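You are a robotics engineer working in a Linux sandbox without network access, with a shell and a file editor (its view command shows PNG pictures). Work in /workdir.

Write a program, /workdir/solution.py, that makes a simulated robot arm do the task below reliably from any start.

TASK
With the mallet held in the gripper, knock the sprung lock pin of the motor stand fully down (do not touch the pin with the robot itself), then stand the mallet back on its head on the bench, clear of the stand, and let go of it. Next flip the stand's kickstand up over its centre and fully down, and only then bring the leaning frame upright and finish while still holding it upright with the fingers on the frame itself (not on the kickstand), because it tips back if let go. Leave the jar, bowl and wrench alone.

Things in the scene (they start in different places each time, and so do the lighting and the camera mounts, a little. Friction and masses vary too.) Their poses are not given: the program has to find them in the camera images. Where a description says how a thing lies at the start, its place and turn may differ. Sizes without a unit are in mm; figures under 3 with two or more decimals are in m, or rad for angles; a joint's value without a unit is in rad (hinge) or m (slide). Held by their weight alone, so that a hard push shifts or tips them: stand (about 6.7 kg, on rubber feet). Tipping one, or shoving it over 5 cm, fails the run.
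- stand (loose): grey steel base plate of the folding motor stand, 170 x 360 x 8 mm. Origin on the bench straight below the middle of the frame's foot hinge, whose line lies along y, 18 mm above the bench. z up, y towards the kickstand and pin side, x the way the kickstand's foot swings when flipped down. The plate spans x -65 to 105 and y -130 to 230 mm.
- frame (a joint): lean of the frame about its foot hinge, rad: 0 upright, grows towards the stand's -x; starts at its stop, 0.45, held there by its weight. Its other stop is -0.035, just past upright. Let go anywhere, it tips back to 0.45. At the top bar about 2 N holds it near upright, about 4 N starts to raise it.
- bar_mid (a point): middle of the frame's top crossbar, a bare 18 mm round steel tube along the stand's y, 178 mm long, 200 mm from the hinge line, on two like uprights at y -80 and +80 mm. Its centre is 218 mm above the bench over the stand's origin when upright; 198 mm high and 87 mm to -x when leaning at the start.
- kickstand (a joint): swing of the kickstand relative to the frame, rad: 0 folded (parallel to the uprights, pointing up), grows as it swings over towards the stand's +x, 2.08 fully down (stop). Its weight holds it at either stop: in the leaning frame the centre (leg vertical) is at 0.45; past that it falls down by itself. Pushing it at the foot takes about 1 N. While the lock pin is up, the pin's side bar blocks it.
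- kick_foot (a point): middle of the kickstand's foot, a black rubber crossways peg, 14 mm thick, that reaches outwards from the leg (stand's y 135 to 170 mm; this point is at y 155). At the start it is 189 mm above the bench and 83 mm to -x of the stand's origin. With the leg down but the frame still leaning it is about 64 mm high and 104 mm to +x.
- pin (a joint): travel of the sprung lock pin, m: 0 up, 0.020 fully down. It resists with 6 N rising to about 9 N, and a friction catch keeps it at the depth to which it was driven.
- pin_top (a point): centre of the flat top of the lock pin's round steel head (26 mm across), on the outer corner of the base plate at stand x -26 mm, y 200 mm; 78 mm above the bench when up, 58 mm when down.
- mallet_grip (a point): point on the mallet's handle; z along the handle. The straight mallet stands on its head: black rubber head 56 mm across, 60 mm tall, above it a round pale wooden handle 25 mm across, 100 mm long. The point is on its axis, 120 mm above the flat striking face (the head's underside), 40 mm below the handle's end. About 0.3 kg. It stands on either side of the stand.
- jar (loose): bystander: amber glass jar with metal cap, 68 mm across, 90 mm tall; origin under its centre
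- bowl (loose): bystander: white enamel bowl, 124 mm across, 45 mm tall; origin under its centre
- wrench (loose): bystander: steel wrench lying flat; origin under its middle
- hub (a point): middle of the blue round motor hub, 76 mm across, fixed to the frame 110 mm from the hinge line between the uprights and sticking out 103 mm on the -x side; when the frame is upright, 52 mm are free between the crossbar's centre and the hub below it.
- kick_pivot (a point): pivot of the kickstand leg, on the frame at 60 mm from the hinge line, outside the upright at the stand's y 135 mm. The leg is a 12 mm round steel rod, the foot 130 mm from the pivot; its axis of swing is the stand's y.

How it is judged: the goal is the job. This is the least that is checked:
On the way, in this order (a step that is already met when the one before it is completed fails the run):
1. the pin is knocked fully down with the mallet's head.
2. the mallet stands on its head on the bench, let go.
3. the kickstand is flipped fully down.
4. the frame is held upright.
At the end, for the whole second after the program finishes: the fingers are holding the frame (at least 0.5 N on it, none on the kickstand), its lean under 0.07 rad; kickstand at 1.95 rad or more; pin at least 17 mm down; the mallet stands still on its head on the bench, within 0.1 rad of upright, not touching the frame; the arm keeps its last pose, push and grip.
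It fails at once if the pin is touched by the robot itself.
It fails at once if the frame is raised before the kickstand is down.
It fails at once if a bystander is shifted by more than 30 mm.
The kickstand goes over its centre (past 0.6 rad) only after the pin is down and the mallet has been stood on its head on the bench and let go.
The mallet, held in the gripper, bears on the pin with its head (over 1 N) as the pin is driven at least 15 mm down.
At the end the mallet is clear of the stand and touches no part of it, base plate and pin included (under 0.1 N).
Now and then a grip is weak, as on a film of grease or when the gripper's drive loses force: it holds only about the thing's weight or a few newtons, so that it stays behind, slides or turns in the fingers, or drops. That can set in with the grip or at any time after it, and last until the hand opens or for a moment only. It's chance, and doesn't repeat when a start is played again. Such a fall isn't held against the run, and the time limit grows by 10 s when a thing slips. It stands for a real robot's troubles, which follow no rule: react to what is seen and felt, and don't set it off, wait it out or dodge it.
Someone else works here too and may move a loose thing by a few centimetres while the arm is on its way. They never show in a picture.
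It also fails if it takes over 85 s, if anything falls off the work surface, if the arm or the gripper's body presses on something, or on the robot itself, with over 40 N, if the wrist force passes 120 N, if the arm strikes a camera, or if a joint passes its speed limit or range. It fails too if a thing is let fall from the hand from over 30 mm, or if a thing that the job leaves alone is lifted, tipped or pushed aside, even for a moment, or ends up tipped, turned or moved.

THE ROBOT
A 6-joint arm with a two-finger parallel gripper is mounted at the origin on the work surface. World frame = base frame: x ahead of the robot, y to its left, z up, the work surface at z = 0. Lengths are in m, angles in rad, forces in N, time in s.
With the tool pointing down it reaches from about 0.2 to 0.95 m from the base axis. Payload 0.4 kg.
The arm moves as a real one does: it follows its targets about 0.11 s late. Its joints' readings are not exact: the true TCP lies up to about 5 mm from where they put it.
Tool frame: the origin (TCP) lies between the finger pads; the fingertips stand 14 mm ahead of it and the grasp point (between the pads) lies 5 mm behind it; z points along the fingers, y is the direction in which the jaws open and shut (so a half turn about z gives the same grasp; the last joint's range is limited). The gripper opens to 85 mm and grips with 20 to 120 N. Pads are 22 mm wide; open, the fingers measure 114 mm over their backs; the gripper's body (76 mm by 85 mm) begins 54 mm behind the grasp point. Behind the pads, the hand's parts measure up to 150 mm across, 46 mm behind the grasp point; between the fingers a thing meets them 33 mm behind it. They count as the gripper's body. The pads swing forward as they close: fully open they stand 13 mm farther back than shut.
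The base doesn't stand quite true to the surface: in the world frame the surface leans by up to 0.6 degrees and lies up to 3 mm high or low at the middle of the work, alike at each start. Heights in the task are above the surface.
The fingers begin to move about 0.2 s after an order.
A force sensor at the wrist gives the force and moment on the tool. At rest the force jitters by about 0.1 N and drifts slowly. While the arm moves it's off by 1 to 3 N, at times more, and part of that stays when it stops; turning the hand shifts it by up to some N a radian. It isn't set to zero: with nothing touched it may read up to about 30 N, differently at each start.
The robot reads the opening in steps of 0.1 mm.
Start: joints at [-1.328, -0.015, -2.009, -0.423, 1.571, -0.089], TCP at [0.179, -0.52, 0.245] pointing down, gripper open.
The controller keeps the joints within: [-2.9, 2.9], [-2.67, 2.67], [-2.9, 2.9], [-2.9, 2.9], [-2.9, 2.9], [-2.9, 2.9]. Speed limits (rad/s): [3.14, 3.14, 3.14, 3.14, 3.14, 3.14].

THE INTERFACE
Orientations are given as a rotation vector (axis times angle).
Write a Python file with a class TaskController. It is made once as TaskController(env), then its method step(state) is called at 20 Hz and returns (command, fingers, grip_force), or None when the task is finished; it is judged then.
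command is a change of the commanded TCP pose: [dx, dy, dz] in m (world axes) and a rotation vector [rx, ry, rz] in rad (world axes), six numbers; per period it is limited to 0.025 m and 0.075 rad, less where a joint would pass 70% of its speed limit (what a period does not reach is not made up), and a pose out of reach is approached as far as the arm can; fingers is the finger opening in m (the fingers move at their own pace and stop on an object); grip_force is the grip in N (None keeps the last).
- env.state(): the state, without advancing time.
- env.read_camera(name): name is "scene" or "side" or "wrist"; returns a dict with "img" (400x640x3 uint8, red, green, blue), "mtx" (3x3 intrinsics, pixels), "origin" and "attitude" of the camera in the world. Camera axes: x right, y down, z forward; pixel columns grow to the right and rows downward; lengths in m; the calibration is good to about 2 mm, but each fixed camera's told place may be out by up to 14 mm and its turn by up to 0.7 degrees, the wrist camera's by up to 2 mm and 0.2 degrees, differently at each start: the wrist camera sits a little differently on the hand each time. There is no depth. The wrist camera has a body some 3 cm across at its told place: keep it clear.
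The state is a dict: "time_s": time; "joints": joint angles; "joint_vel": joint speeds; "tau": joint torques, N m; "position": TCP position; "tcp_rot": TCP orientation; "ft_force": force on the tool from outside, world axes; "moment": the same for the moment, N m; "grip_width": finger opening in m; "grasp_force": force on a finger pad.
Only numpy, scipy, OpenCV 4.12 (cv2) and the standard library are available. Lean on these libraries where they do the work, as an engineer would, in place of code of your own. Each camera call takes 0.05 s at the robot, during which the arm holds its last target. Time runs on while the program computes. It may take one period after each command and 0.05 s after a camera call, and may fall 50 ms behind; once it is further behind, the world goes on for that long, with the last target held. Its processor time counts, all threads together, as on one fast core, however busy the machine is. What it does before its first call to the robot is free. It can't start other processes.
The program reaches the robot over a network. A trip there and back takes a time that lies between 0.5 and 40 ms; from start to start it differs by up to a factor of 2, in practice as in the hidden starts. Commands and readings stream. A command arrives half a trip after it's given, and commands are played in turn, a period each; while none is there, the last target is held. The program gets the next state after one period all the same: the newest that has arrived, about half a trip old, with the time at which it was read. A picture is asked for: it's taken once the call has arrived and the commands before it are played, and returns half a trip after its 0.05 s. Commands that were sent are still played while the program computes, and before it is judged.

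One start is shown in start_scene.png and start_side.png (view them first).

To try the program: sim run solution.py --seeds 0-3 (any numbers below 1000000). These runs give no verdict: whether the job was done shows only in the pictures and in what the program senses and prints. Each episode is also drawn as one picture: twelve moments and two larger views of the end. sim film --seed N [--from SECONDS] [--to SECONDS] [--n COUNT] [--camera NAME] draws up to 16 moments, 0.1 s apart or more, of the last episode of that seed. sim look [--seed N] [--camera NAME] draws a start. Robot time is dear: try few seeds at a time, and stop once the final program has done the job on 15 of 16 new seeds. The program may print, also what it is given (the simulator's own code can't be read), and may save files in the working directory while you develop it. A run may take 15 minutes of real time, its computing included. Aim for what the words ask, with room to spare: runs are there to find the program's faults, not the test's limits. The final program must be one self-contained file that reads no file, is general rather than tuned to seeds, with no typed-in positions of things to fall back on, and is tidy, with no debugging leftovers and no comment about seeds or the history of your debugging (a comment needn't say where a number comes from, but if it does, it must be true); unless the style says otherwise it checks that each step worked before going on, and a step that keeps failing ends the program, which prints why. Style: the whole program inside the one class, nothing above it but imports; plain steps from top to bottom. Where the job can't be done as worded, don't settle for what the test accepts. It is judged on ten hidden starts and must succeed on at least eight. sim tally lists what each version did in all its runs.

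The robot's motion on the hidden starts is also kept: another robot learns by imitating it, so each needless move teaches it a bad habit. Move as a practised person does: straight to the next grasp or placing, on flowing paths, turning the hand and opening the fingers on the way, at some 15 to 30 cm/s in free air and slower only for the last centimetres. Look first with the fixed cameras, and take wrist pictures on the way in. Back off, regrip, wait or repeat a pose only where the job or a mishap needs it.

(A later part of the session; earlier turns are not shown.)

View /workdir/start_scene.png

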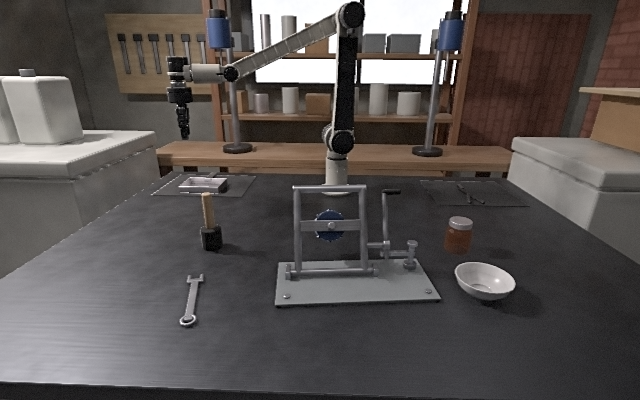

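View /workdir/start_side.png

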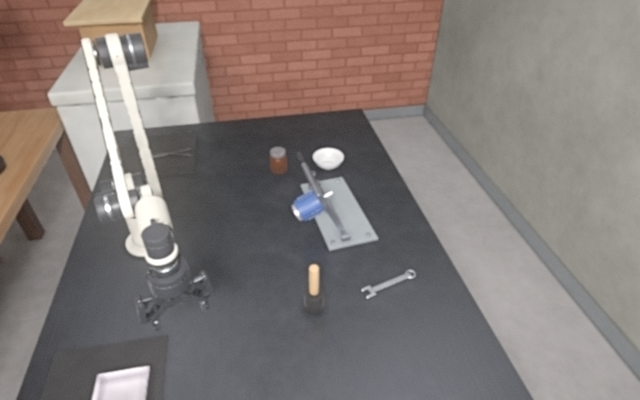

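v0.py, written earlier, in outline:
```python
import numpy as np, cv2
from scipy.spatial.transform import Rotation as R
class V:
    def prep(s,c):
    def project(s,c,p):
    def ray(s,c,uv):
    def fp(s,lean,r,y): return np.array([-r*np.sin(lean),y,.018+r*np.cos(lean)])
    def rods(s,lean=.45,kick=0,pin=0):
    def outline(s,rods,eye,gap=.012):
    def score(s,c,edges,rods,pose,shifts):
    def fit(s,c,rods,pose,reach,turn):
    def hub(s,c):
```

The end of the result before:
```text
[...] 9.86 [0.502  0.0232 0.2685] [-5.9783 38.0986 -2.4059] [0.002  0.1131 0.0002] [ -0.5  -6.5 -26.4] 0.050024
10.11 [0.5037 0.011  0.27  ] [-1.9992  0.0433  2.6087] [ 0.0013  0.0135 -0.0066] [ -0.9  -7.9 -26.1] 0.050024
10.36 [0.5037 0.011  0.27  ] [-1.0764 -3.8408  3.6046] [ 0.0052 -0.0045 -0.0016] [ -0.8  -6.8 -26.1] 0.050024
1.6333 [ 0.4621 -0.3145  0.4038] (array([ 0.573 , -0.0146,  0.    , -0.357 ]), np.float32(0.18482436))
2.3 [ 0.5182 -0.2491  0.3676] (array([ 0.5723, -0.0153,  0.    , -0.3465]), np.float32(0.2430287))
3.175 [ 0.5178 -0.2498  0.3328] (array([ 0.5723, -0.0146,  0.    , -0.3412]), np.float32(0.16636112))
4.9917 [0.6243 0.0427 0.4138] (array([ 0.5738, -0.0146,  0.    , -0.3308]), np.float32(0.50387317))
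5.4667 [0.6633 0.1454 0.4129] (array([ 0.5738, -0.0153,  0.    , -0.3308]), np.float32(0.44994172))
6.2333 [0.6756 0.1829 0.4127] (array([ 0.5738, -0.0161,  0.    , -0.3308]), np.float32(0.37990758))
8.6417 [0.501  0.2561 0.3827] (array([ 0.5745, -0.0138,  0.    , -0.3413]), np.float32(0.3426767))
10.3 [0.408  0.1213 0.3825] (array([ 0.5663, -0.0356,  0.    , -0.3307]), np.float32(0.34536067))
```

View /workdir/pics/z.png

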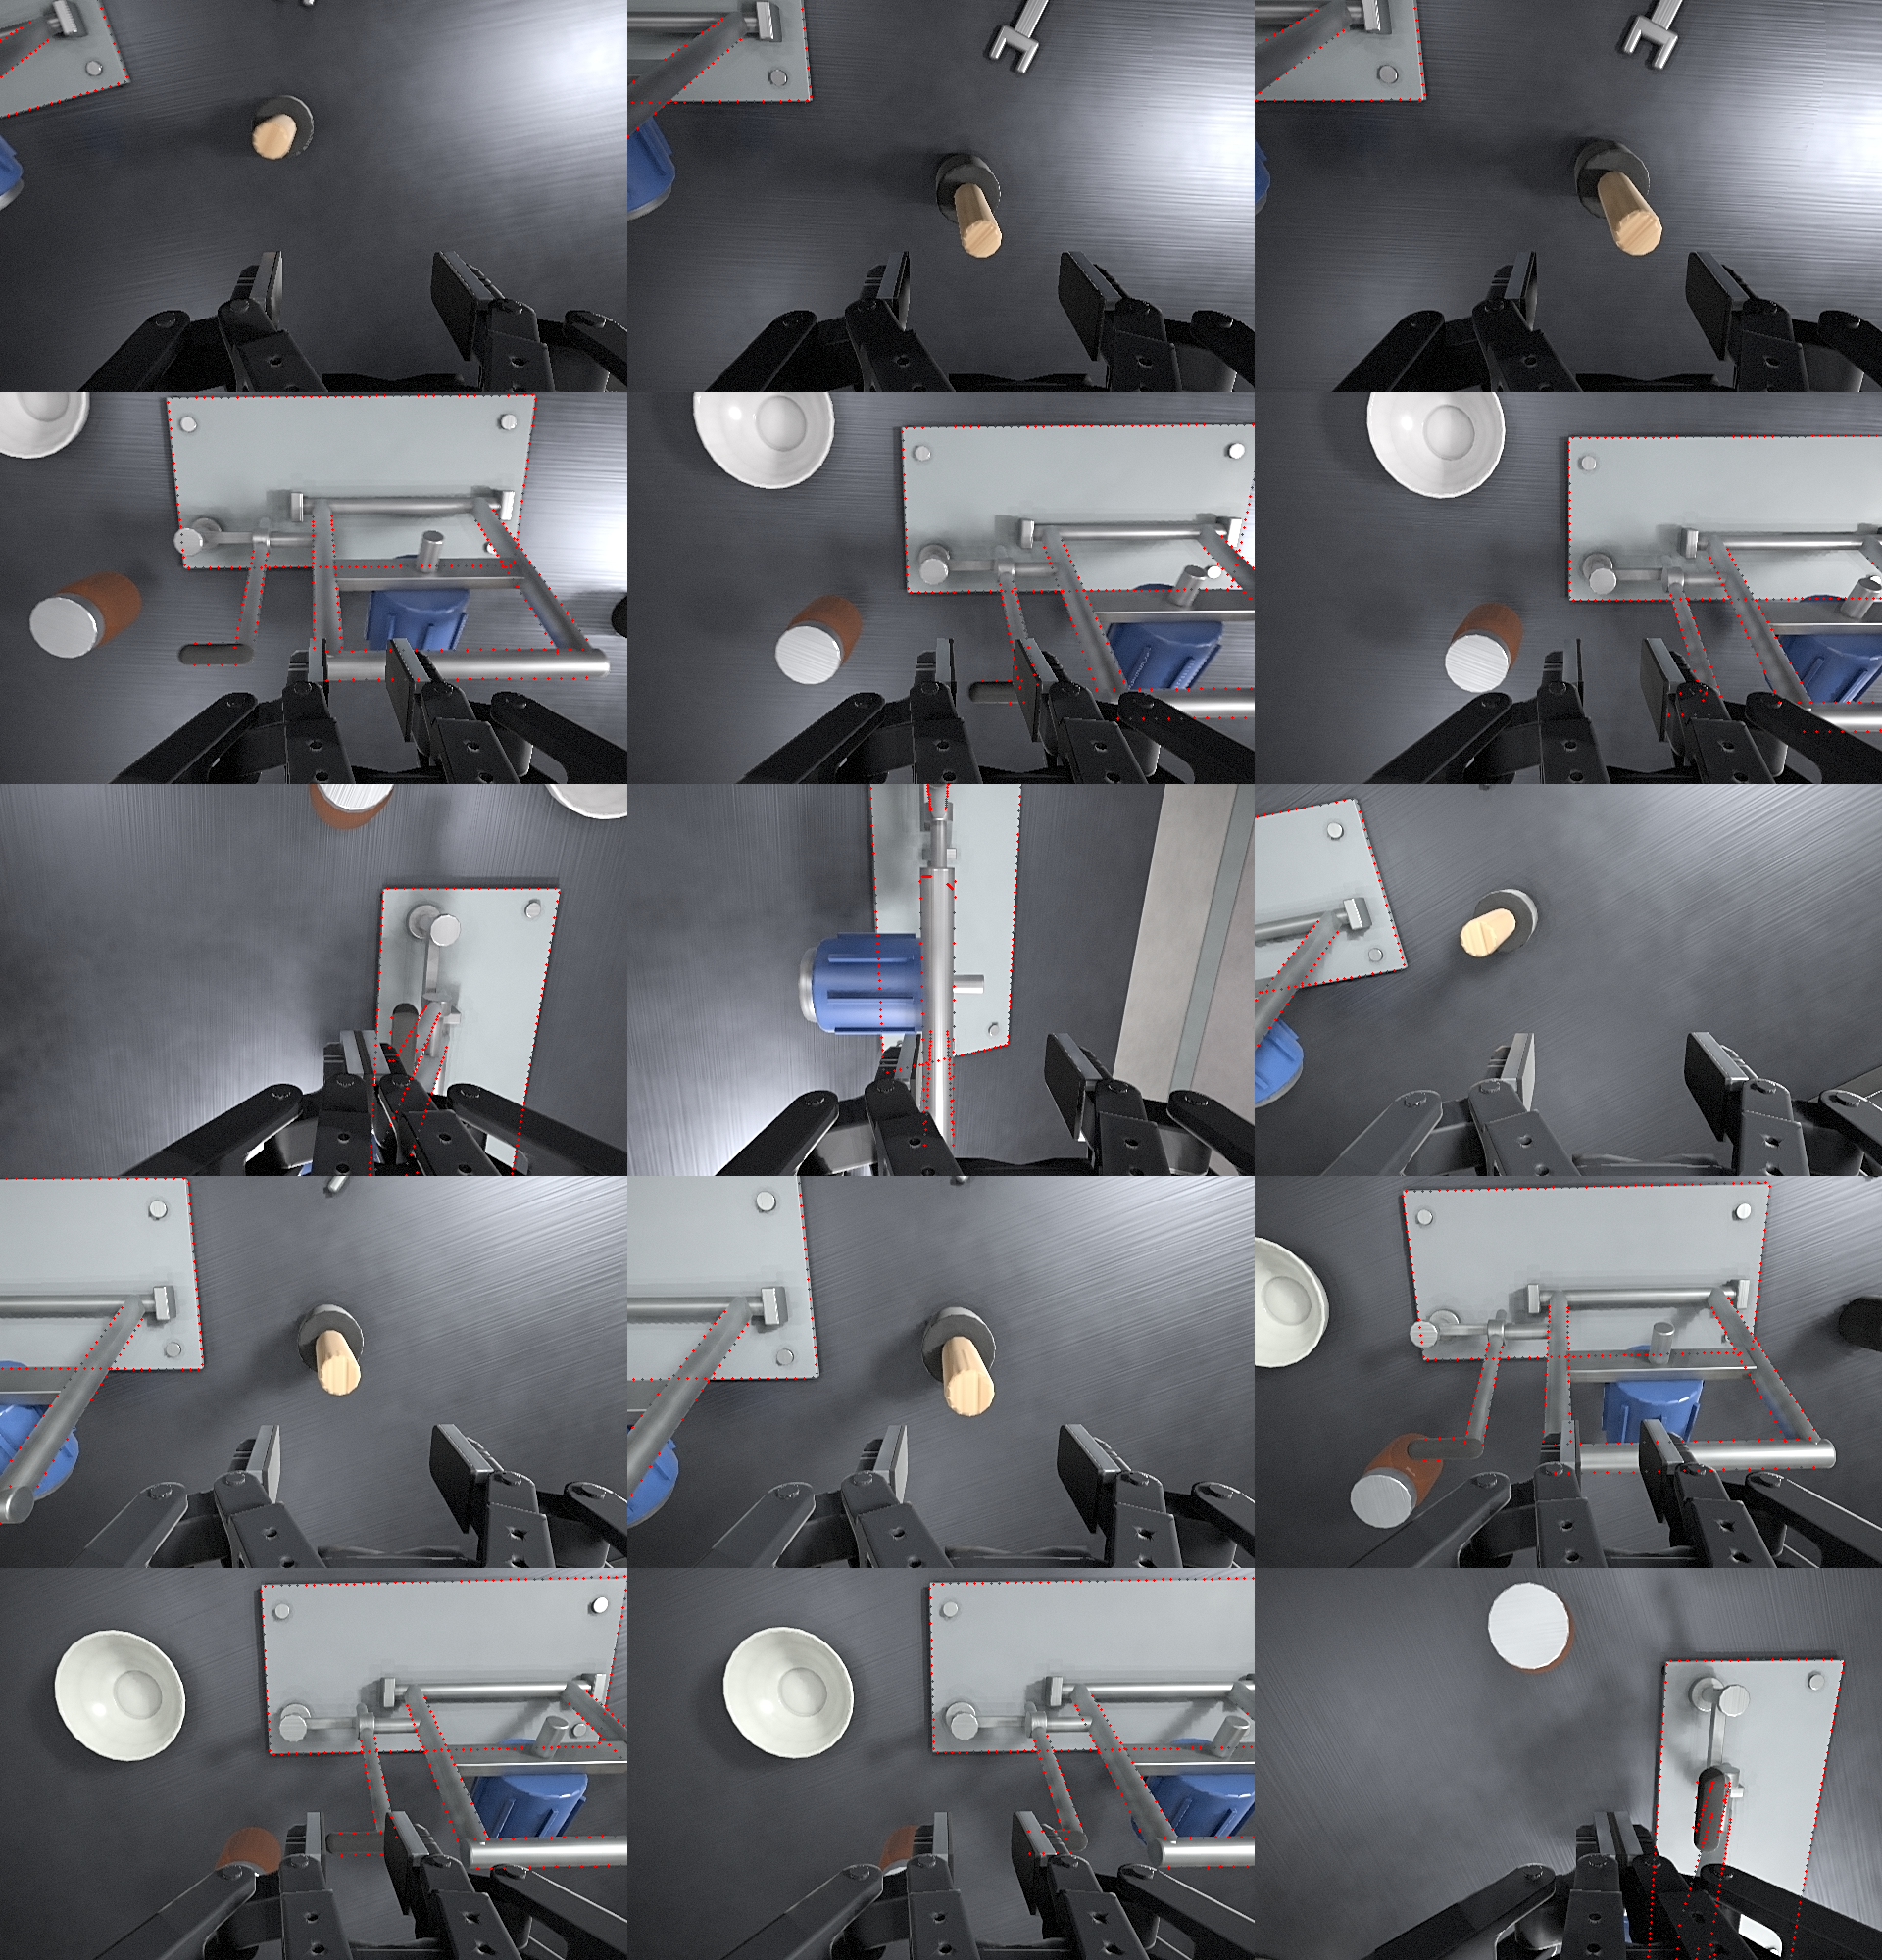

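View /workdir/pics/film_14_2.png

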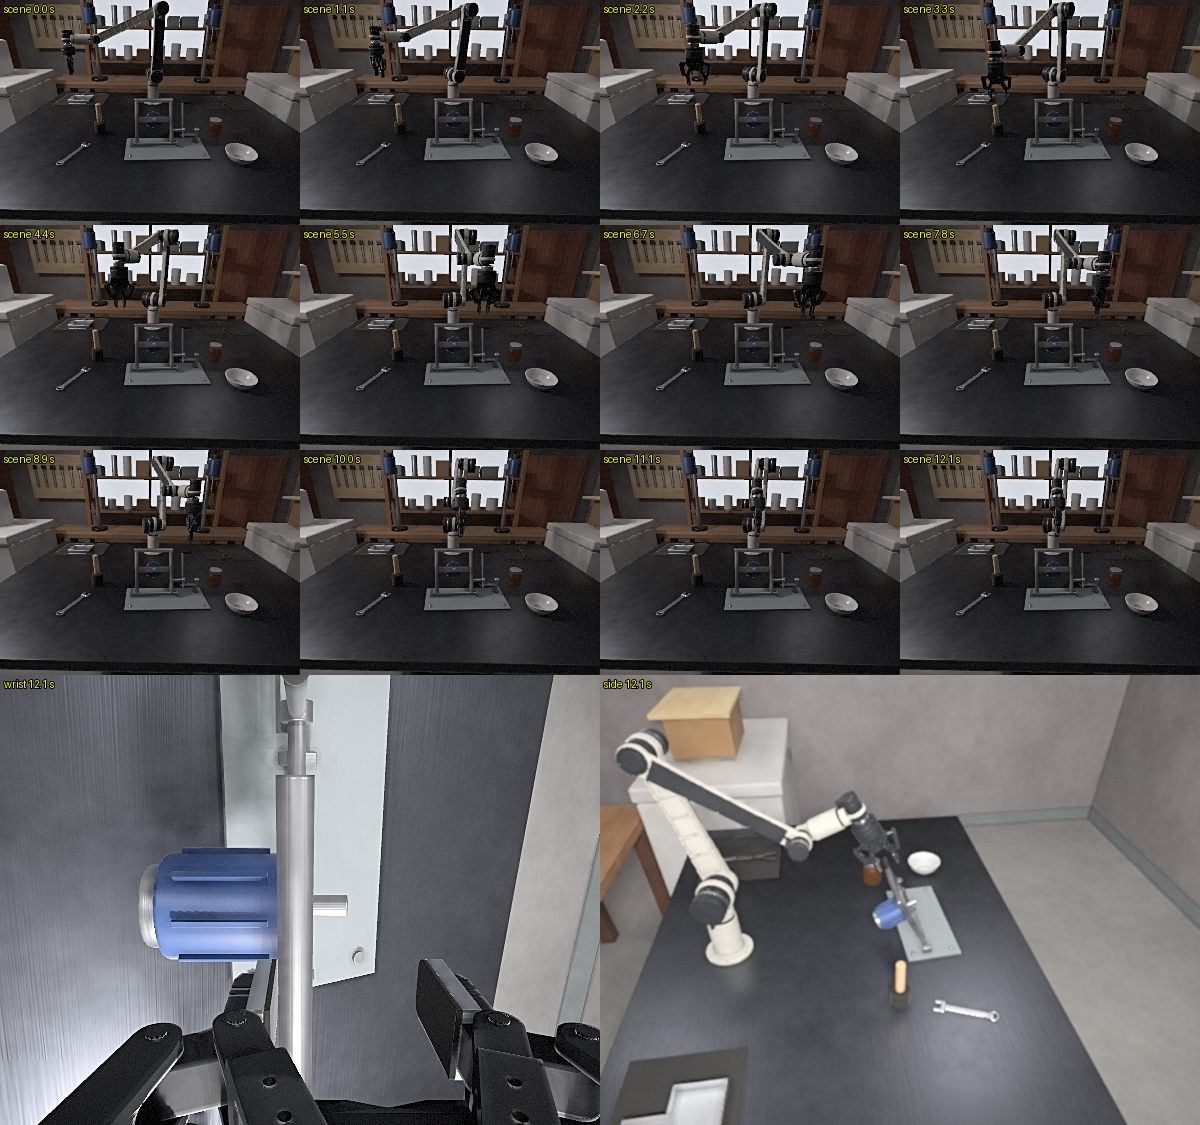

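```bash
cd /workdir; cat > m5.py <<'E'
from v0 import *
import pickle
np.set_printoptions(precision=4,suppress=True,linewidth=200)
v=V()
for k in range(12):
    st=pickle.load(open('d/g%02d.pkl'%k,'rb'))['st'];print(st['position'],st['tcp_rot'],st['joints'])
for f in('h6204','h5632'):
    log,pics,(S,M)=pickle.load(open(f'd/{f}.pkl','rb'))
    for st,p,r in log[:4]+log[52:58]+log[-3:]: print(st['time_s'],st['position'],(st['position']-p)*1e3,(R.from_rotvec(st['tcp_rot'])*R.from_rotvec(r).inv()).as_rotvec())
    for n,c,st in pics[2:5]:
        c=v.prep(c)
        m=cv2.inRange(cv2.cvtColor(c['img'],cv2.COLOR_RGB2HSV),(12,45,80),(25,255,255))
        N,l,s,ce=cv2.connectedComponentsWithStats(m);i=s[1:,4].argmax()+1
        dd=v.ray(c,ce[i]);print(st['time_s'],st['position'],c['origin']+dd*(.135-c['origin'][2])/dd[2])
    # bolts, pin
    n,c,st=pics[5]; c=v.prep(c); r=v.fit(c,v.rods(),S,.03,.08)[0]
    cv2.imwrite(f'pics/{f}.png',cv2.resize(c['img'],None,fx=2.5,fy=2.5,interpolation=cv2.INTER_CUBIC)[...,::-1])
    # top-down rectified plate
    X,Y=np.meshgrid(np.arange(-.1,.13,.00025),np.arange(-.15,.25,.00025),indexing='ij')
    P=R.from_euler('z',r[3]).apply(np.c_[X.ravel(),Y.ravel(),np.full(X.size,.011)])+r[:3]
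    im=cv2.remap(c['img'],v.project(c,P).reshape(*X.shape,2).astype(np.float32),None,cv2.INTER_CUBIC)
    cv2.imwrite('pics/z.png',im[...,::-1])
E
python3 m5.py
```

View /workdir/pics/z.png

```text
[ 0.1801 -0.5175  0.2427] [-2.5537  1.8179  0.0061] [-1.3265 -0.015  -2.0122 -0.4189  1.5735 -0.0892]
[ 0.1801 -0.5175  0.2427] [-2.5537  1.8179  0.0061] [-1.3265 -0.015  -2.0122 -0.4189  1.5736 -0.0892]
[ 0.1801 -0.5175  0.2427] [-2.5537  1.8179  0.006 ] [-1.3265 -0.0151 -2.0122 -0.4189  1.5736 -0.0892]
[ 0.1801 -0.5175  0.2427] [-2.5537  1.8179  0.0061] [-1.3265 -0.015  -2.0122 -0.4189  1.5736 -0.0892]
[ 0.1801 -0.5175  0.2427] [-2.5537  1.8179  0.0061] [-1.3265 -0.0151 -2.0122 -0.4189  1.5735 -0.0892]
[ 0.1801 -0.5175  0.2427] [-2.5537  1.8179  0.006 ] [-1.3265 -0.0151 -2.0122 -0.4189  1.5736 -0.0892]
[ 0.1801 -0.5175  0.2427] [-2.5537  1.8179  0.0061] [-1.3265 -0.015  -2.0122 -0.4189  1.5736 -0.0892]
[ 0.1801 -0.5175  0.2427] [-2.5537  1.8179  0.006 ] [-1.3265 -0.015  -2.0122 -0.4189  1.5736 -0.0892]
[ 0.1801 -0.5175  0.2427] [-2.5537  1.8179  0.0061] [-1.3265 -0.015  -2.0122 -0.4189  1.5736 -0.0892]
[ 0.1801 -0.5175  0.2427] [-2.5537  1.8179  0.0061] [-1.3265 -0.0151 -2.0122 -0.4189  1.5735 -0.0892]
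[ 0.1801 -0.5175  0.2427] [-2.5536  1.8179  0.0061] [-1.3265 -0.015  -2.0122 -0.4189  1.5736 -0.0892]
[ 0.1801 -0.5175  0.2427] [-2.5537  1.8179  0.006 ] [-1.3265 -0.015  -2.0122 -0.4189  1.5736 -0.0892]
0.0 [ 0.1801 -0.5175  0.2427] [-0.2796 -0.2206 -0.0334] [ 0.      0.     -0.0012]
0.2917 [ 0.1801 -0.5175  0.2427] [-1.5593 -1.2193 -0.1481] [-0.     -0.     -0.0064]
0.3417 [ 0.1801 -0.5175  0.2428] [-4.6193 -3.6307 -0.4849] [ 0.      0.     -0.0191]
0.3917 [ 0.1801 -0.5175  0.243 ] [-9.9564 -7.8286 -0.94  ] [-0.0002  0.0001 -0.0407]
2.9917 [ 0.4914 -0.2737  0.203 ] [-0.5646 -2.296   3.0435] [-0.0033 -0.0081 -0.0008]
3.0417 [ 0.4914 -0.2737  0.203 ] [-0.589  -2.2899  2.9926] [-0.0033 -0.008  -0.0009]
3.0917 [ 0.4914 -0.2737  0.2029] [-0.6186 -2.2721  2.9397] [-0.0032 -0.0079 -0.0009]
3.1417 [ 0.4914 -0.2737  0.2029] [-0.6431 -2.2574  2.8879] [-0.0032 -0.0079 -0.001 ]
3.1917 [ 0.4913 -0.2737  0.2028] [-0.6696 -2.2458  2.8356] [-0.0032 -0.0078 -0.001 ]
3.2417 [ 0.4913 -0.2737  0.2028] [-0.6922 -2.2415  2.4618] [-0.0031 -0.0077 -0.001 ]
10.4583 [0.5027 0.0076 0.2732] [-0.9924 -3.4642  3.2484] [ 0.006  -0.0041 -0.0006]
10.5083 [0.5027 0.0077 0.2731] [-0.9654 -3.2778  3.0911] [ 0.0063 -0.0038 -0.0001]
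10.5583 [0.5027 0.0079 0.273 ] [-0.9525 -3.1132  2.9566] [ 0.0065 -0.0036  0.0002]
1.6917 [ 0.4259 -0.3226  0.2742] [ 0.4768 -0.2808  0.135 ]
2.3667 [ 0.4921 -0.2739  0.2413] [ 0.4797 -0.281   0.135 ]
3.2417 [ 0.4913 -0.2737  0.2028] [ 0.4954 -0.2899  0.135 ]
0.0 [ 0.1801 -0.5175  0.2427] [-0.2495 -0.2574 -0.0346] [ 0.      0.     -0.0008]
0.2833 [ 0.1801 -0.5175  0.2427] [-1.3789 -1.4204 -0.1578] [-0.     -0.     -0.0046]
0.3333 [ 0.1801 -0.5175  0.2428] [-4.1141 -4.223  -0.4911] [-0.      0.     -0.0136]
0.3833 [ 0.1801 -0.5175  0.2431] [-8.8733 -9.1219 -0.8058] [-0.0005  0.     -0.0292]
2.975 [ 0.4483 -0.2424  0.2029] [-0.5668 -2.1717  2.9275] [-0.0059 -0.0062 -0.0007]
3.025 [ 0.4482 -0.2425  0.2029] [-0.6356 -2.2509  2.8842] [-0.0059 -0.0061 -0.0009]
3.075 [ 0.4482 -0.2426  0.2028] [-0.6953 -2.3082  2.8452] [-0.0058 -0.006  -0.0011]
3.125 [ 0.4481 -0.2426  0.2028] [-0.7396 -2.3635  2.8053] [-0.0058 -0.006  -0.0012]
3.175 [ 0.4481 -0.2426  0.2027] [-0.7947 -2.3961  2.4156] [-0.0057 -0.0059 -0.0014]
3.2917 [ 0.448  -0.2427  0.2027] [-0.8654 -2.4667  0.8321] [-0.0057 -0.0057 -0.0016]
10.15 [0.4524 0.0329 0.2729] [-0.8423 -2.7966  2.8905] [ 0.0059 -0.0062  0.0008]
10.2 [0.4524 0.0328 0.2729] [-0.8554 -2.8007  2.862 ] [ 0.0058 -0.0061  0.0008]
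10.25 [0.4524 0.0328 0.2728] [-0.8682 -2.8074  2.8373] [ 0.0058 -0.0061  0.0008]
1.6333 [ 0.3915 -0.2981  0.2733] [ 0.4572 -0.2439  0.135 ]
2.3 [ 0.4488 -0.242   0.2398] [ 0.4593 -0.2426  0.135 ]
3.175 [ 0.4481 -0.2426  0.2027] [ 0.4593 -0.2428  0.135 ]
```

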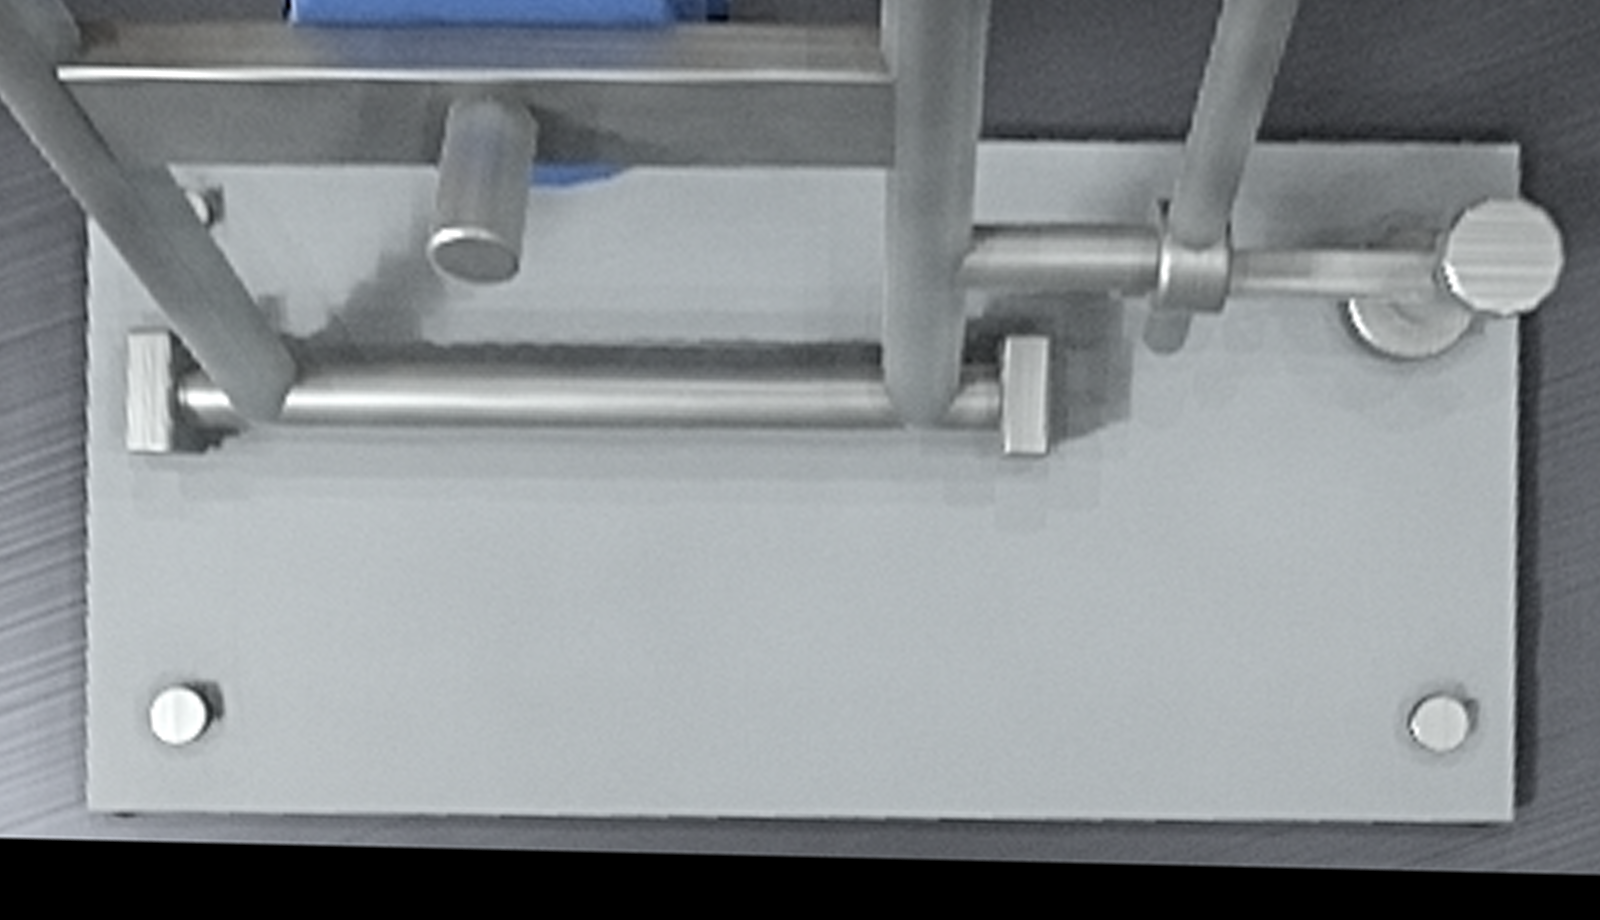

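```bash
cd /workdir; cat > solution.py <<'E'
import cv2
import numpy as np
from scipy.optimize import least_squares
from scipy.spatial import ConvexHull
from scipy.spatial.transform import Rotation


class TaskController:
    """Knock the lock pin down, stand the mallet, flip the kickstand, hold the frame upright.

    The job is a generator that yields one command per period. Lengths are in m.
    The stand's pose is (x, y, z, yaw); the mallet's is the centre of its face and its axis.
    """

    class Mishap(Exception):
        """A step did not work; the text says why."""

    PERIOD = 0.05
    SPEED = 0.28
    TURN_SPEED = 1.2
    RAMP = 8                                # periods in which a stroke gains or loses its speed
    START_SAG = (0.001, 0.0025, -0.0024)    # first position reading minus the arm's first target
    UP = np.array([0.0, 0.0, 1.0])

    LEAN = 0.45
    UPRIGHT = 0.01
    KICK_DOWN = 2.08
    PIN_TOP = np.array([-0.026, 0.200, 0.078])
    PIN_TRAVEL = 0.020
    # Outline, in the stand's frame, that a carried mallet's axis stays out of.
    KEEP_OUT = np.array([(0.055, 0.14), (0.055, -0.13), (-0.14, -0.145), (-0.225, -0.08),
                         (-0.225, 0.08), (-0.135, 0.225)])

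    GRIP_HEIGHT = 0.134                     # TCP above the mallet's face
    CARRY_HEIGHT = 0.115                    # mallet's face above the bench: clears jar and pin
    CLEAR_HEIGHT = 0.25                     # TCP height at which the fingers clear the frame

    def __init__(self, env):
        self.env = env
        self.state = None
        self.fingers, self.grip = 0.085, 70.0
        self.strokes = []
        self.stand = None
        self.mallet_near = None             # where the mallet's handle was last known to be
        self.held = None                    # mallet's face and axis in the tool frame
        self.pin_down = False
        self.script = self.job()

    def step(self, state):
        self.state = state
        try:
            return next(self.script), self.fingers, self.grip
        except StopIteration:
            print("Done: the frame is held upright.")
        except self.Mishap as why:
            print(f"Stopped: {why}.")
        return None

    # ---------------------------------------------------------------- the job

    def job(self):
        tool_x = Rotation.from_rotvec(self.state["tcp_rot"]).apply([1, 0, 0])
        self.sent = self.goal = self.state["position"] - self.START_SAG
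        self.sent_rot = self.goal_rot = self.pointing_down(np.arctan2(tool_x[1], tool_x[0]))
        yield from self.attempt(self.survey, 3)
        yield from self.attempt(self.use_mallet, 6)
        yield from self.attempt(self.flip_kickstand, 3)
        yield from self.attempt(self.raise_frame, 3)

    def attempt(self, action, tries):
        for left in reversed(range(tries)):
            try:
                return (yield from action())
            except self.Mishap as why:
                if not left:
                    raise self.Mishap(f"{action.__name__} failed {tries} times; last, {why}")
                print(f"{self.state['time_s']:.1f} s: {why}; trying again.")
                yield from self.brake()

    def survey(self):
        side, scene = self.look("side"), self.look("scene")
        self.find_stand(side, scene)
        self.find_mallet(side, scene)
        yield self.tick()

    def use_mallet(self):
        if self.held is None:
            yield from self.pick_mallet()
        if not self.pin_down:
            yield from self.knock_pin()
        yield from self.stand_mallet()

    def pick_mallet(self):
        self.fingers, self.grip = 0.085, 70.0
        rot = self.pointing_down(self.stand[3])
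        self.aim([*self.mallet_near[:2], self.CLEAR_HEIGHT], rot)
        yield from self.follow(self.RAMP)
        face, axis = self.fit_mallet(self.look("wrist"))
        self.aim(face + 0.18 * axis, speed=0.16)
        yield from self.follow(4)
        face, axis = self.fit_mallet(self.look("wrist"))
        self.aim(face + self.GRIP_HEIGHT * axis, speed=0.1)
        yield from self.follow(3)
        yield from self.close_on(0.025, "the mallet's handle")
        self.look("wrist")
        self.held = self.GRIP_HEIGHT * self.UP, -self.UP

    def knock_pin(self):
        yield from self.carry(self.at(self.PIN_TOP))
        self.track_stand()
        self.aim_face([*self.at(self.PIN_TOP)[:2], self.CARRY_HEIGHT - 0.01])
        yield from self.follow(self.RAMP, self.check_hold)
        self.track_stand()
        self.aim_face(self.at(self.PIN_TOP) - 0.010 * self.UP, speed=0.08)
        free = self.state["ft_force"][2]
        yield from self.follow(2, self.check_hold)
        yield from self.press(free, 16, 0.012, 0.03)
        self.look("scene")
        self.pin_down = True

    def stand_mallet(self):
        spot = self.at([-0.2, 0.45, 0])
        self.aim(self.goal + 0.06 * self.UP)
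        yield from self.follow()
        self.look("scene")
        self.look("side")
        self.aim_face(self.mallet_near * [1, 1, 0] + [0, 0, self.CARRY_HEIGHT])
        yield from self.follow(self.RAMP)
        free = self.state["ft_force"][2]
        self.aim_face(self.mallet_near * [1, 1, 0] + [0, 0, 0.008], speed=0.2)
        yield from self.follow(2)
        yield from self.press(free, 3, 0.015, 0.03)
        self.fingers = 0.06
        yield from self.until(lambda: self.state["grip_width"] > 0.035, 1.5)
        self.held = None
        self.aim([*self.goal[:2], 0.235], speed=0.22)
        yield from self.follow(self.RAMP)
        self.look("wrist")

    def flip_kickstand(self):
        start = np.array([-0.13, 0.158, 0.189])
        self.aim(self.at(start + 0.045 * self.UP), self.pointing_down(self.stand[3] + np.pi / 2))
        yield from self.follow(len(self.strokes[-1][2]) - 4)
        self.fingers = 0.0
        yield from self.follow(self.RAMP)
        self.track_stand()
        self.aim(self.at(start), speed=0.15)
        yield from self.follow(5)
        self.aim(self.at([0.0, 0.158, 0.195]), speed=0.14)
        yield from self.follow(self.RAMP)
        self.aim(self.at([-0.01, 0.15, self.CLEAR_HEIGHT]))
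        yield from self.follow(self.RAMP)

    def raise_frame(self):
        self.fingers, self.grip = 0.06, 40.0
        self.aim(*self.bar_pose(self.LEAN, 0.06))
        yield from self.follow(self.RAMP)
        self.track_stand(kick=self.KICK_DOWN)
        self.look("scene")
        self.aim(*self.bar_pose(self.LEAN - 0.015), speed=0.15)
        yield from self.follow(3)
        yield from self.close_on(0.018, "the crossbar")
        for lean in np.linspace(self.LEAN - 0.015, self.UPRIGHT, 18)[1:]:
            self.aim(*self.bar_pose(lean), periods=1)
            yield self.tick()
        yield from self.follow()
        yield from self.until(lambda: False, 0.3)
        self.look("wrist")
        self.look("scene")
        self.look("side")

    # ---------------------------------------------------------------- handling

    def close_on(self, width, what):
        self.fingers = 0.0
        yield from self.until(lambda: self.state["grasp_force"] > 0.5 * self.grip
                              or self.state["grip_width"] < width - 0.006, 1.5)
        if abs(self.state["grip_width"] - width) > 0.005:
            raise self.Mishap(f"the fingers did not close on {what}")

    def check_hold(self):
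        if self.state["grip_width"] < 0.018:
            self.held = None
            raise self.Mishap("the mallet slipped out of the fingers")

    def aim_face(self, point, rot=None, speed=SPEED):
        rot = self.goal_rot if rot is None else rot
        self.aim(point - rot.apply(self.held[0]), rot, speed)

    def carry(self, to):
        here = self.goal + self.goal_rot.apply(self.held[0])
        for point in [here, *self.route(here, to)]:
            self.aim_face([*point[:2], self.CARRY_HEIGHT])
            yield from self.follow(self.RAMP, self.check_hold)

    def route(self, start, end):
        """Shortest way round the frame, as points after the start."""
        points = np.vstack([self.local(start)[:2], self.local(end)[:2], self.KEEP_OUT])
        ring = list(ConvexHull(points).vertices)
        if 0 not in ring or 1 not in ring:
            return [end]
        ways = []
        for order in (ring, ring[::-1]):
            order = np.roll(order, -order.index(0)).tolist()
            ways.append(points[order[:order.index(1) + 1]])
        way = min(ways, key=lambda w: np.linalg.norm(np.diff(w, axis=0), axis=1).sum())
        return [self.at([*point, 0]) for point in way[1:]]

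    def press(self, free, force, speed, depth):
        """Creep down until the tool is pushed up with the given force."""
        for _ in range(int(depth / speed / self.PERIOD)):
            if self.state["ft_force"][2] - free > force:
                return
            self.check_hold()
            self.goal = self.goal - speed * self.PERIOD * self.UP
            yield self.tick()
        raise self.Mishap("the mallet met nothing where it should have")

    def bar_pose(self, lean, back=0.0):
        """Tool pose that holds the crossbar from above, in line with the frame."""
        tilt = Rotation.from_euler("yz", [-lean, self.stand[3]])
        return self.at(self.on_frame(lean, 0.195 + back, 0)), tilt * self.pointing_down(np.pi / 2)

    # ---------------------------------------------------------------- motion

    @staticmethod
    def pointing_down(yaw):
        return Rotation.from_euler("xz", [np.pi, yaw])

    def aim(self, point, rot=None, speed=SPEED, periods=None):
        """Add a smooth stroke from the last goal to a new one. Strokes that overlap blend."""
        rot = self.goal_rot if rot is None else rot
        shift, turn = point - self.goal, (rot * self.goal_rot.inv()).as_rotvec()
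        seconds = max(np.linalg.norm(shift) / speed, np.linalg.norm(turn) / self.TURN_SPEED)
        periods = periods or max(int(np.ceil(seconds / self.PERIOD)), 2)
        pace = np.convolve(np.ones(periods), np.hanning(self.RAMP + 2)[1:-1])
        self.strokes.append((shift, turn, list(1 - np.cumsum(pace) / pace.sum())))
        self.goal, self.goal_rot = np.array(point, float), rot

    def tick(self):
        """The command for one period."""
        point, rot = self.goal, self.goal_rot
        for shift, turn, to_go in reversed(self.strokes):
            share = to_go.pop(0)
            point, rot = point - share * shift, Rotation.from_rotvec(-share * turn) * rot
        self.strokes = [stroke for stroke in self.strokes if stroke[2]]
        move, turn = point - self.sent, (rot * self.sent_rot.inv()).as_rotvec()
        move *= 0.022 / max(np.linalg.norm(move), 0.022)
        turn *= 0.07 / max(np.linalg.norm(turn), 0.07)
        self.sent, self.sent_rot = self.sent + move, Rotation.from_rotvec(turn) * self.sent_rot
        return np.r_[move, turn]

    def follow(self, left=0, check=None):
        """Play the strokes until at most `left` periods of them remain."""
        while any(len(stroke[2]) > left for stroke in self.strokes):
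            if check:
                check()
            yield self.tick()

    def until(self, done, seconds):
        for _ in range(round(seconds / self.PERIOD)):
            if done():
                return True
            yield self.tick()
        return done()

    def brake(self):
        self.strokes = []
        self.goal, self.goal_rot = self.sent, self.sent_rot
        yield from self.until(lambda: False, 0.3)

    # ---------------------------------------------------------------- cameras

    def look(self, name):
        view = dict(self.env.read_camera(name))
        view["lens"] = view["mtx"] @ Rotation.from_rotvec(view["attitude"]).as_matrix().T
        return view

    @staticmethod
    def project(view, points):
        seen = (points - view["origin"]) @ view["lens"].T
        return seen[..., :2] / np.maximum(seen[..., 2:], 1e-3)

    @staticmethod
    def back_project(view, pixel, height):
        ray = np.linalg.solve(view["lens"], [*pixel, 1])
        return view["origin"] + ray * (height - view["origin"][2]) / ray[2]

    @staticmethod
    def edges(view):
        """Edge map with doubled angles, so that light-dark and dark-light edges agree."""
        if "edges" not in view:
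            grey = cv2.cvtColor(view["img"], cv2.COLOR_RGB2GRAY).astype(np.float32)
            grey = cv2.GaussianBlur(cv2.sqrt(grey + 4), (0, 0), 0.8)
            gx, gy = (cv2.Sobel(grey, -1, *order, scale=1 / 8) for order in ((1, 0), (0, 1)))
            weight = 1 / (cv2.magnitude(gx, gy) + 0.1) ** 2
            view["edges"] = cv2.merge([(gx * gx - gy * gy) * weight, 2 * gx * gy * weight])
        return view["edges"]

    def blobs(self, view, low, high, height):
        """Pixels of each patch of an HSV colour over the work area, largest first."""
        mask = cv2.inRange(cv2.cvtColor(view["img"], cv2.COLOR_RGB2HSV), low, high)
        mask = cv2.morphologyEx(mask, cv2.MORPH_OPEN, np.ones((3, 3), np.uint8))
        mask = cv2.morphologyEx(mask, cv2.MORPH_CLOSE, np.ones((5, 5), np.uint8))
        outlines = cv2.findContours(mask, cv2.RETR_EXTERNAL, cv2.CHAIN_APPROX_NONE)[0]
        found = []
        for outline in sorted(outlines, key=cv2.contourArea, reverse=True):
            pixels = outline[:, 0].astype(float)
            x, y, _ = self.back_project(view, pixels.mean(0), height)
            if len(pixels) > 16 and 0.15 < x < 0.9 and abs(y) < 0.65:
                found.append(pixels)
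        return found

    # ---------------------------------------------------------------- seeing the stand

    def at(self, point):
        """World position of a point given in the stand's frame."""
        return Rotation.from_euler("z", self.stand[3]).apply(point) + self.stand[:3]

    def local(self, point):
        return Rotation.from_euler("z", -self.stand[3]).apply(point - self.stand[:3])

    @staticmethod
    def on_frame(lean, radius, y):
        return np.array([-radius * np.sin(lean), y, 0.018 + radius * np.cos(lean)])

    def body_rods(self, lean):
        """Plate and frame as rods (end, end, radius); radius 0 is a plain edge."""
        corners = np.array([(-0.065, -0.13, 0.008), (0.105, -0.13, 0.008),
                            (0.105, 0.23, 0.008), (-0.065, 0.23, 0.008)])
        rods = [(corners[i - 1], corners[i], 0) for i in range(4)]
        rods += [(self.on_frame(lean, 0.015, y), self.on_frame(lean, 0.19, y), 0.009)
                 for y in (-0.08, 0.08)]
        return rods + [(self.on_frame(lean, 0.2, -0.085), self.on_frame(lean, 0.2, 0.085), 0.009)]

    def kickstand_rods(self, lean, kick):
        pivot = self.on_frame(lean, 0.06, 0.135)
        leg = np.array([np.sin(kick - lean), 0, np.cos(kick - lean)])
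        foot = pivot + 0.13 * leg
        return [(pivot + 0.015 * leg, foot, 0.006), (foot, foot + [0, 0.035, 0], 0.007)]

    def pin_rods(self, depth):
        angles = np.arange(12) * np.pi / 6
        rim = self.PIN_TOP + np.c_[0.013 * np.cos(angles), 0.013 * np.sin(angles), np.full(12, -depth)]
        return [(rim[i - 1], rim[i], 0) for i in range(12)]

    @staticmethod
    def outline(rods, eye, spacing=0.012):
        """Points on the rods' outlines as seen from the eye, and the outlines' directions."""
        points, directions = [], []
        for a, b, radius in rods:
            length = np.linalg.norm(b - a)
            count = max(int(length / spacing), 1)
            line = a + np.outer((np.arange(count) + 0.5) / count, b - a)
            side = np.cross(b - a, a - eye)
            for sign in (1, -1) if radius else (0,):
                points.append(line + sign * radius * side / np.linalg.norm(side))
                directions.append(np.tile((b - a) / length, (count, 1)))
        return np.vstack(points), np.vstack(directions)

    def match(self, view, edges, outline, pose, shifts=np.zeros((1, 3))):
        """How well an outline lies on the picture's edges (at most 1), for each shift of the pose."""
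        turn = Rotation.from_euler("z", pose[3]).as_matrix()
        points = outline[0] @ turn.T + pose[:3]
        along = self.project(view, points + 0.002 * outline[1] @ turn.T) - self.project(view, points)
        angle = 2 * np.arctan2(along[:, 1], along[:, 0])
        wanted = -np.c_[np.cos(angle), np.sin(angle)].astype(np.float32)
        pixels = self.project(view, points + shifts[:, None]).astype(np.float32)
        found = cv2.remap(edges, pixels, None, cv2.INTER_LINEAR)
        return found.reshape(len(shifts), -1) @ wanted.ravel() / len(points)

    def fit_stand(self, view, rods, pose, reach, swing, rise=0.0):
        """Search round a pose, coarse to fine, for the best match. Returns pose and match."""
        eye = Rotation.from_euler("z", -pose[3]).apply(view["origin"] - pose[:3])
        outline = self.outline(rods, eye)
        pixel = np.linalg.norm(eye) / view["mtx"][0, 0]
        for step in (0.006, 0.003, 0.0015, 0.00075):
            edges = cv2.GaussianBlur(self.edges(view), (0, 0), max(0.5 * step / pixel, 0.3))
            across, up, round_ = (step * np.arange(-round(span / step), round(span / step) + 1)
                                  for span in (reach, rise, swing / 7))
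            shifts = np.stack(np.meshgrid(across, across, up), -1).reshape(-1, 3)
            scores = np.array([self.match(view, edges, outline, pose + [0, 0, 0, 7 * turn], shifts)
                               for turn in round_])
            scores -= 0.4 * np.linalg.norm(shifts, axis=1)
            i, j = np.unravel_index(scores.argmax(), scores.shape)
            pose = pose + [*shifts[j], 7 * round_[i]]
            reach, swing, rise = 2 * step * 0.75, 7 * step, rise and step
        return pose, scores.max()

    def find_stand(self, side, scene):
        hubs = self.blobs(side, (100, 90, 25), (125, 255, 255), 0.095)
        if not hubs:
            raise self.Mishap("the stand's blue hub is not in view")
        x, y, _ = self.back_project(side, hubs[0].mean(0), 0.095)
        rods = self.body_rods(self.LEAN) + self.kickstand_rods(self.LEAN, 0)
        first, match = self.fit_stand(side, rods, np.array([x + 0.095, y, 0, 0]), 0.066, 0.8)
        second, other = self.fit_stand(scene, rods, first, 0.036, 0.08)
        if min(match, other) < 0.2:
            raise self.Mishap("the stand's outline was not found")
        self.stand = (first + second) / 2

    def track_stand(self, lean=LEAN, kick=0.0):
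        view = self.look("wrist")
        rods = (self.body_rods(lean) + self.kickstand_rods(lean, kick)
                + self.pin_rods(self.PIN_TRAVEL * self.pin_down))
        pose, match = self.fit_stand(view, rods, self.stand, 0.048, 0.08)
        print("track", pose.round(4), match)
        self.stand = pose
        return view

    # ---------------------------------------------------------------- seeing the mallet

    def wood(self, view):
        return self.blobs(view, (11, 48, 50), (26, 170, 255), 0.1)

    def find_mallet(self, side, scene):
        """Rough place of the handle: where a wooden patch's rays from the two cameras meet."""
        best = 0
        for a in self.wood(side)[:3]:
            for b in self.wood(scene)[:3]:
                heights = np.arange(0.01, 0.2, 0.005)[:, None]
                p, q = self.back_project(side, a.mean(0), heights), self.back_project(scene, b.mean(0), heights)
                gaps = np.linalg.norm(p - q, axis=1)
                if gaps.min() < 0.05 and len(a) + len(b) > best:
                    best, self.mallet_near = len(a) + len(b), (p + q)[gaps.argmin()] / 2
        if not best:
            raise self.Mishap("the mallet is not in view")

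    def fit_mallet(self, view):
        pixels = self.wood(view)[0]
        angles = np.arange(16) * np.pi / 8
        fan = np.c_[np.cos(angles), np.sin(angles)]
        ring = np.vstack([np.c_[0.0125 * fan, np.full(16, z)] for z in (0.06, 0.16)])
        seen = (pixels @ fan.T).max(0)

        def misfit(p):
            return (self.project(view, ring + [p[0], p[1], 0]) @ fan.T).max(0) - seen
        fit = least_squares(misfit, self.back_project(view, pixels.mean(0), 0.13)[:2], loss="soft_l1")
        print("mallet", fit.x, np.abs(fit.fun).mean(), self.state["time_s"], view["origin"][2] - 0.13)
        self.mallet_near = np.array([*fit.x, 0.11])
        return np.array([*fit.x, 0]), self.UP
E
cat > mkdev.sh <<'E'
#!/bin/bash
# dev.py = solution + logging (+ optional fault injection file)
{ sed 's/^class TaskController/class Base/' solution.py; cat devtail.py; [ -n "$1" ] && cat $1; } > dev.py; true
E
chmod +x mkdev.sh
cat > devtail.py <<'E'

import pickle, time, sys
class TaskController(Base):
    def __init__(s, env):
        super().__init__(env); s.log=[]; s.pics=[]; s.slow=[]
    def look(s,name):
        v=super().look(name); s.pics.append((name,dict(v),s.state,sys._getframe(1).f_code.co_name,None if s.stand is None else s.stand.copy(),s.held)); return v
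    def phase(s):
        g=s.script;n=[]
        while g is not None and hasattr(g,'gi_code'): n.append(g.gi_code.co_name); g=g.gi_yieldfrom
        return '/'.join(n[2:])
    def step(s,st):
        t=time.process_time()
        try: r=super().step(st)
        except Exception:
            import traceback; traceback.print_exc(file=sys.stdout); r=None
        s.log.append((st,s.sent.copy(),s.phase(),time.process_time()-t,s.fingers))
        if r is None:
            k='%d'%(s.pics[0][1]['origin'][0]*1e5); print('LOG',k)
            pickle.dump((s.log,s.pics),open('/workdir/d/r%s.pkl'%k,'wb'))
        return r
E
cat > off.py <<'E'
import pickle,cv2,numpy as np,time,glob
from scipy.spatial.transform import Rotation as R
from solution import TaskController as T
np.set_printoptions(precision=4,suppress=True,linewidth=200)
def V(c):
    c=dict(c); c['lens']=c['mtx']@R.from_rotvec(c['attitude']).as_matrix().T; return c
def grid(ims,n,f='pics/z.png'):
    ims=list(ims)
    while len(ims)%n: ims.append(ims[0]*0)
    cv2.imwrite(f,np.vstack([np.hstack(ims[i:i+n]) for i in range(0,len(ims),n)])[...,::-1])
def load(k): return pickle.load(open(f'd/r{k}.pkl','rb'))
E
cat > t1.py <<'E'
from off import *
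t=T(None);t.state={'time_s':0}
for k in range(12):
    d=pickle.load(open('d/g%02d.pkl'%k,'rb'));a,b=V(d['side']),V(d['scene'])
    t0=time.time();t.find_stand(a,b);t.find_mallet(a,b);print(k,t.stand,t.mallet_near,t.local(t.mallet_near),len(t.wood(a)),len(t.wood(b)),time.time()-t0)
ims=[]
for f in('h6204','h5632'):
    log,pics,(S,M)=pickle.load(open(f'd/{f}.pkl','rb'))
    for n,c,st in pics[2:5]:
        c=V(c);t.fit_mallet(c);im=c['img'].copy();p=t.wood(c)[0].astype(int);im[p[:,1],p[:,0]]=(0,255,0);ims.append(im)
grid(ims,3)
E
python3 t1.py
```

View /workdir/pics/z.png

```text
0 [0.611  0.0121 0.     0.0709] [ 0.4895 -0.2727  0.115 ] [-0.1413 -0.2755  0.115 ] 1 1 0.19778943061828613
1 [ 0.6724 -0.0105  0.     -0.084 ] [ 0.4353 -0.3724  0.095 ] [-0.2059 -0.3805  0.095 ] 2 1 0.18112778663635254
2 [ 0.6379 -0.193   0.     -0.0709] [0.4926 0.3823 0.125 ] [-0.1857  0.5636  0.125 ] 1 1 0.18210768699645996
3 [ 0.5748 -0.1305  0.     -0.3281] [0.4638 0.3827 0.11  ] [-0.2705  0.4501  0.11  ] 1 1 0.18256831169128418
4 [ 0.6635  0.0772  0.     -0.0289] [0.5266 0.3859 0.125 ] [-0.1458  0.3047  0.125 ] 1 2 0.17926526069641113
5 [ 0.5768 -0.0364  0.     -0.3675] [0.388  0.4249 0.115 ] [-0.342   0.3626  0.115 ] 1 1 0.17966198921203613
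6 [ 0.526  -0.0572  0.     -0.0919] [0.4439 0.4549 0.12  ] [-0.1287  0.5024  0.12  ] 1 1 0.17932343482971191
7 [ 0.5614 -0.0057  0.     -0.336 ] [ 0.4482 -0.2378  0.115 ] [-0.0303 -0.2565  0.115 ] 1 1 0.17275786399841309
8 [ 0.6338 -0.1598  0.     -0.4909] [0.3775 0.3907 0.115 ] [-0.4856  0.3647  0.115 ] 1 1 0.17612099647521973
9 [0.6255 0.0496 0.     0.0551] [0.3517 0.2129 0.14  ] [-0.2644  0.1782  0.14  ] 1 1 0.17447352409362793
10 [0.6267 0.0247 0.     0.0236] [0.4527 0.2642 0.1   ] [-0.1683  0.2435  0.1   ] 1 1 0.18871545791625977
11 [ 0.633  -0.0116  0.     -0.2783] [0.4498 0.3709 0.12  ] [-0.2811  0.3174  0.12  ] 1 1 0.19886112213134766
mallet [ 0.4771 -0.2814] 1.5622410959758732 0 0.2748942715584826
mallet [ 0.4781 -0.2815] 1.7229992176076019 0 0.23786376495814954
mallet [ 0.4945 -0.2903] 1.8770559566236584 0 0.20279746442880708
mallet [ 0.4565 -0.2433] 2.272876234595757 0 0.27384447492784697
mallet [ 0.459  -0.2426] 1.852138414599021 0 0.23761410102567093
mallet [ 0.4593 -0.2429] 2.2488587625668766 0 0.2027799261927556
```

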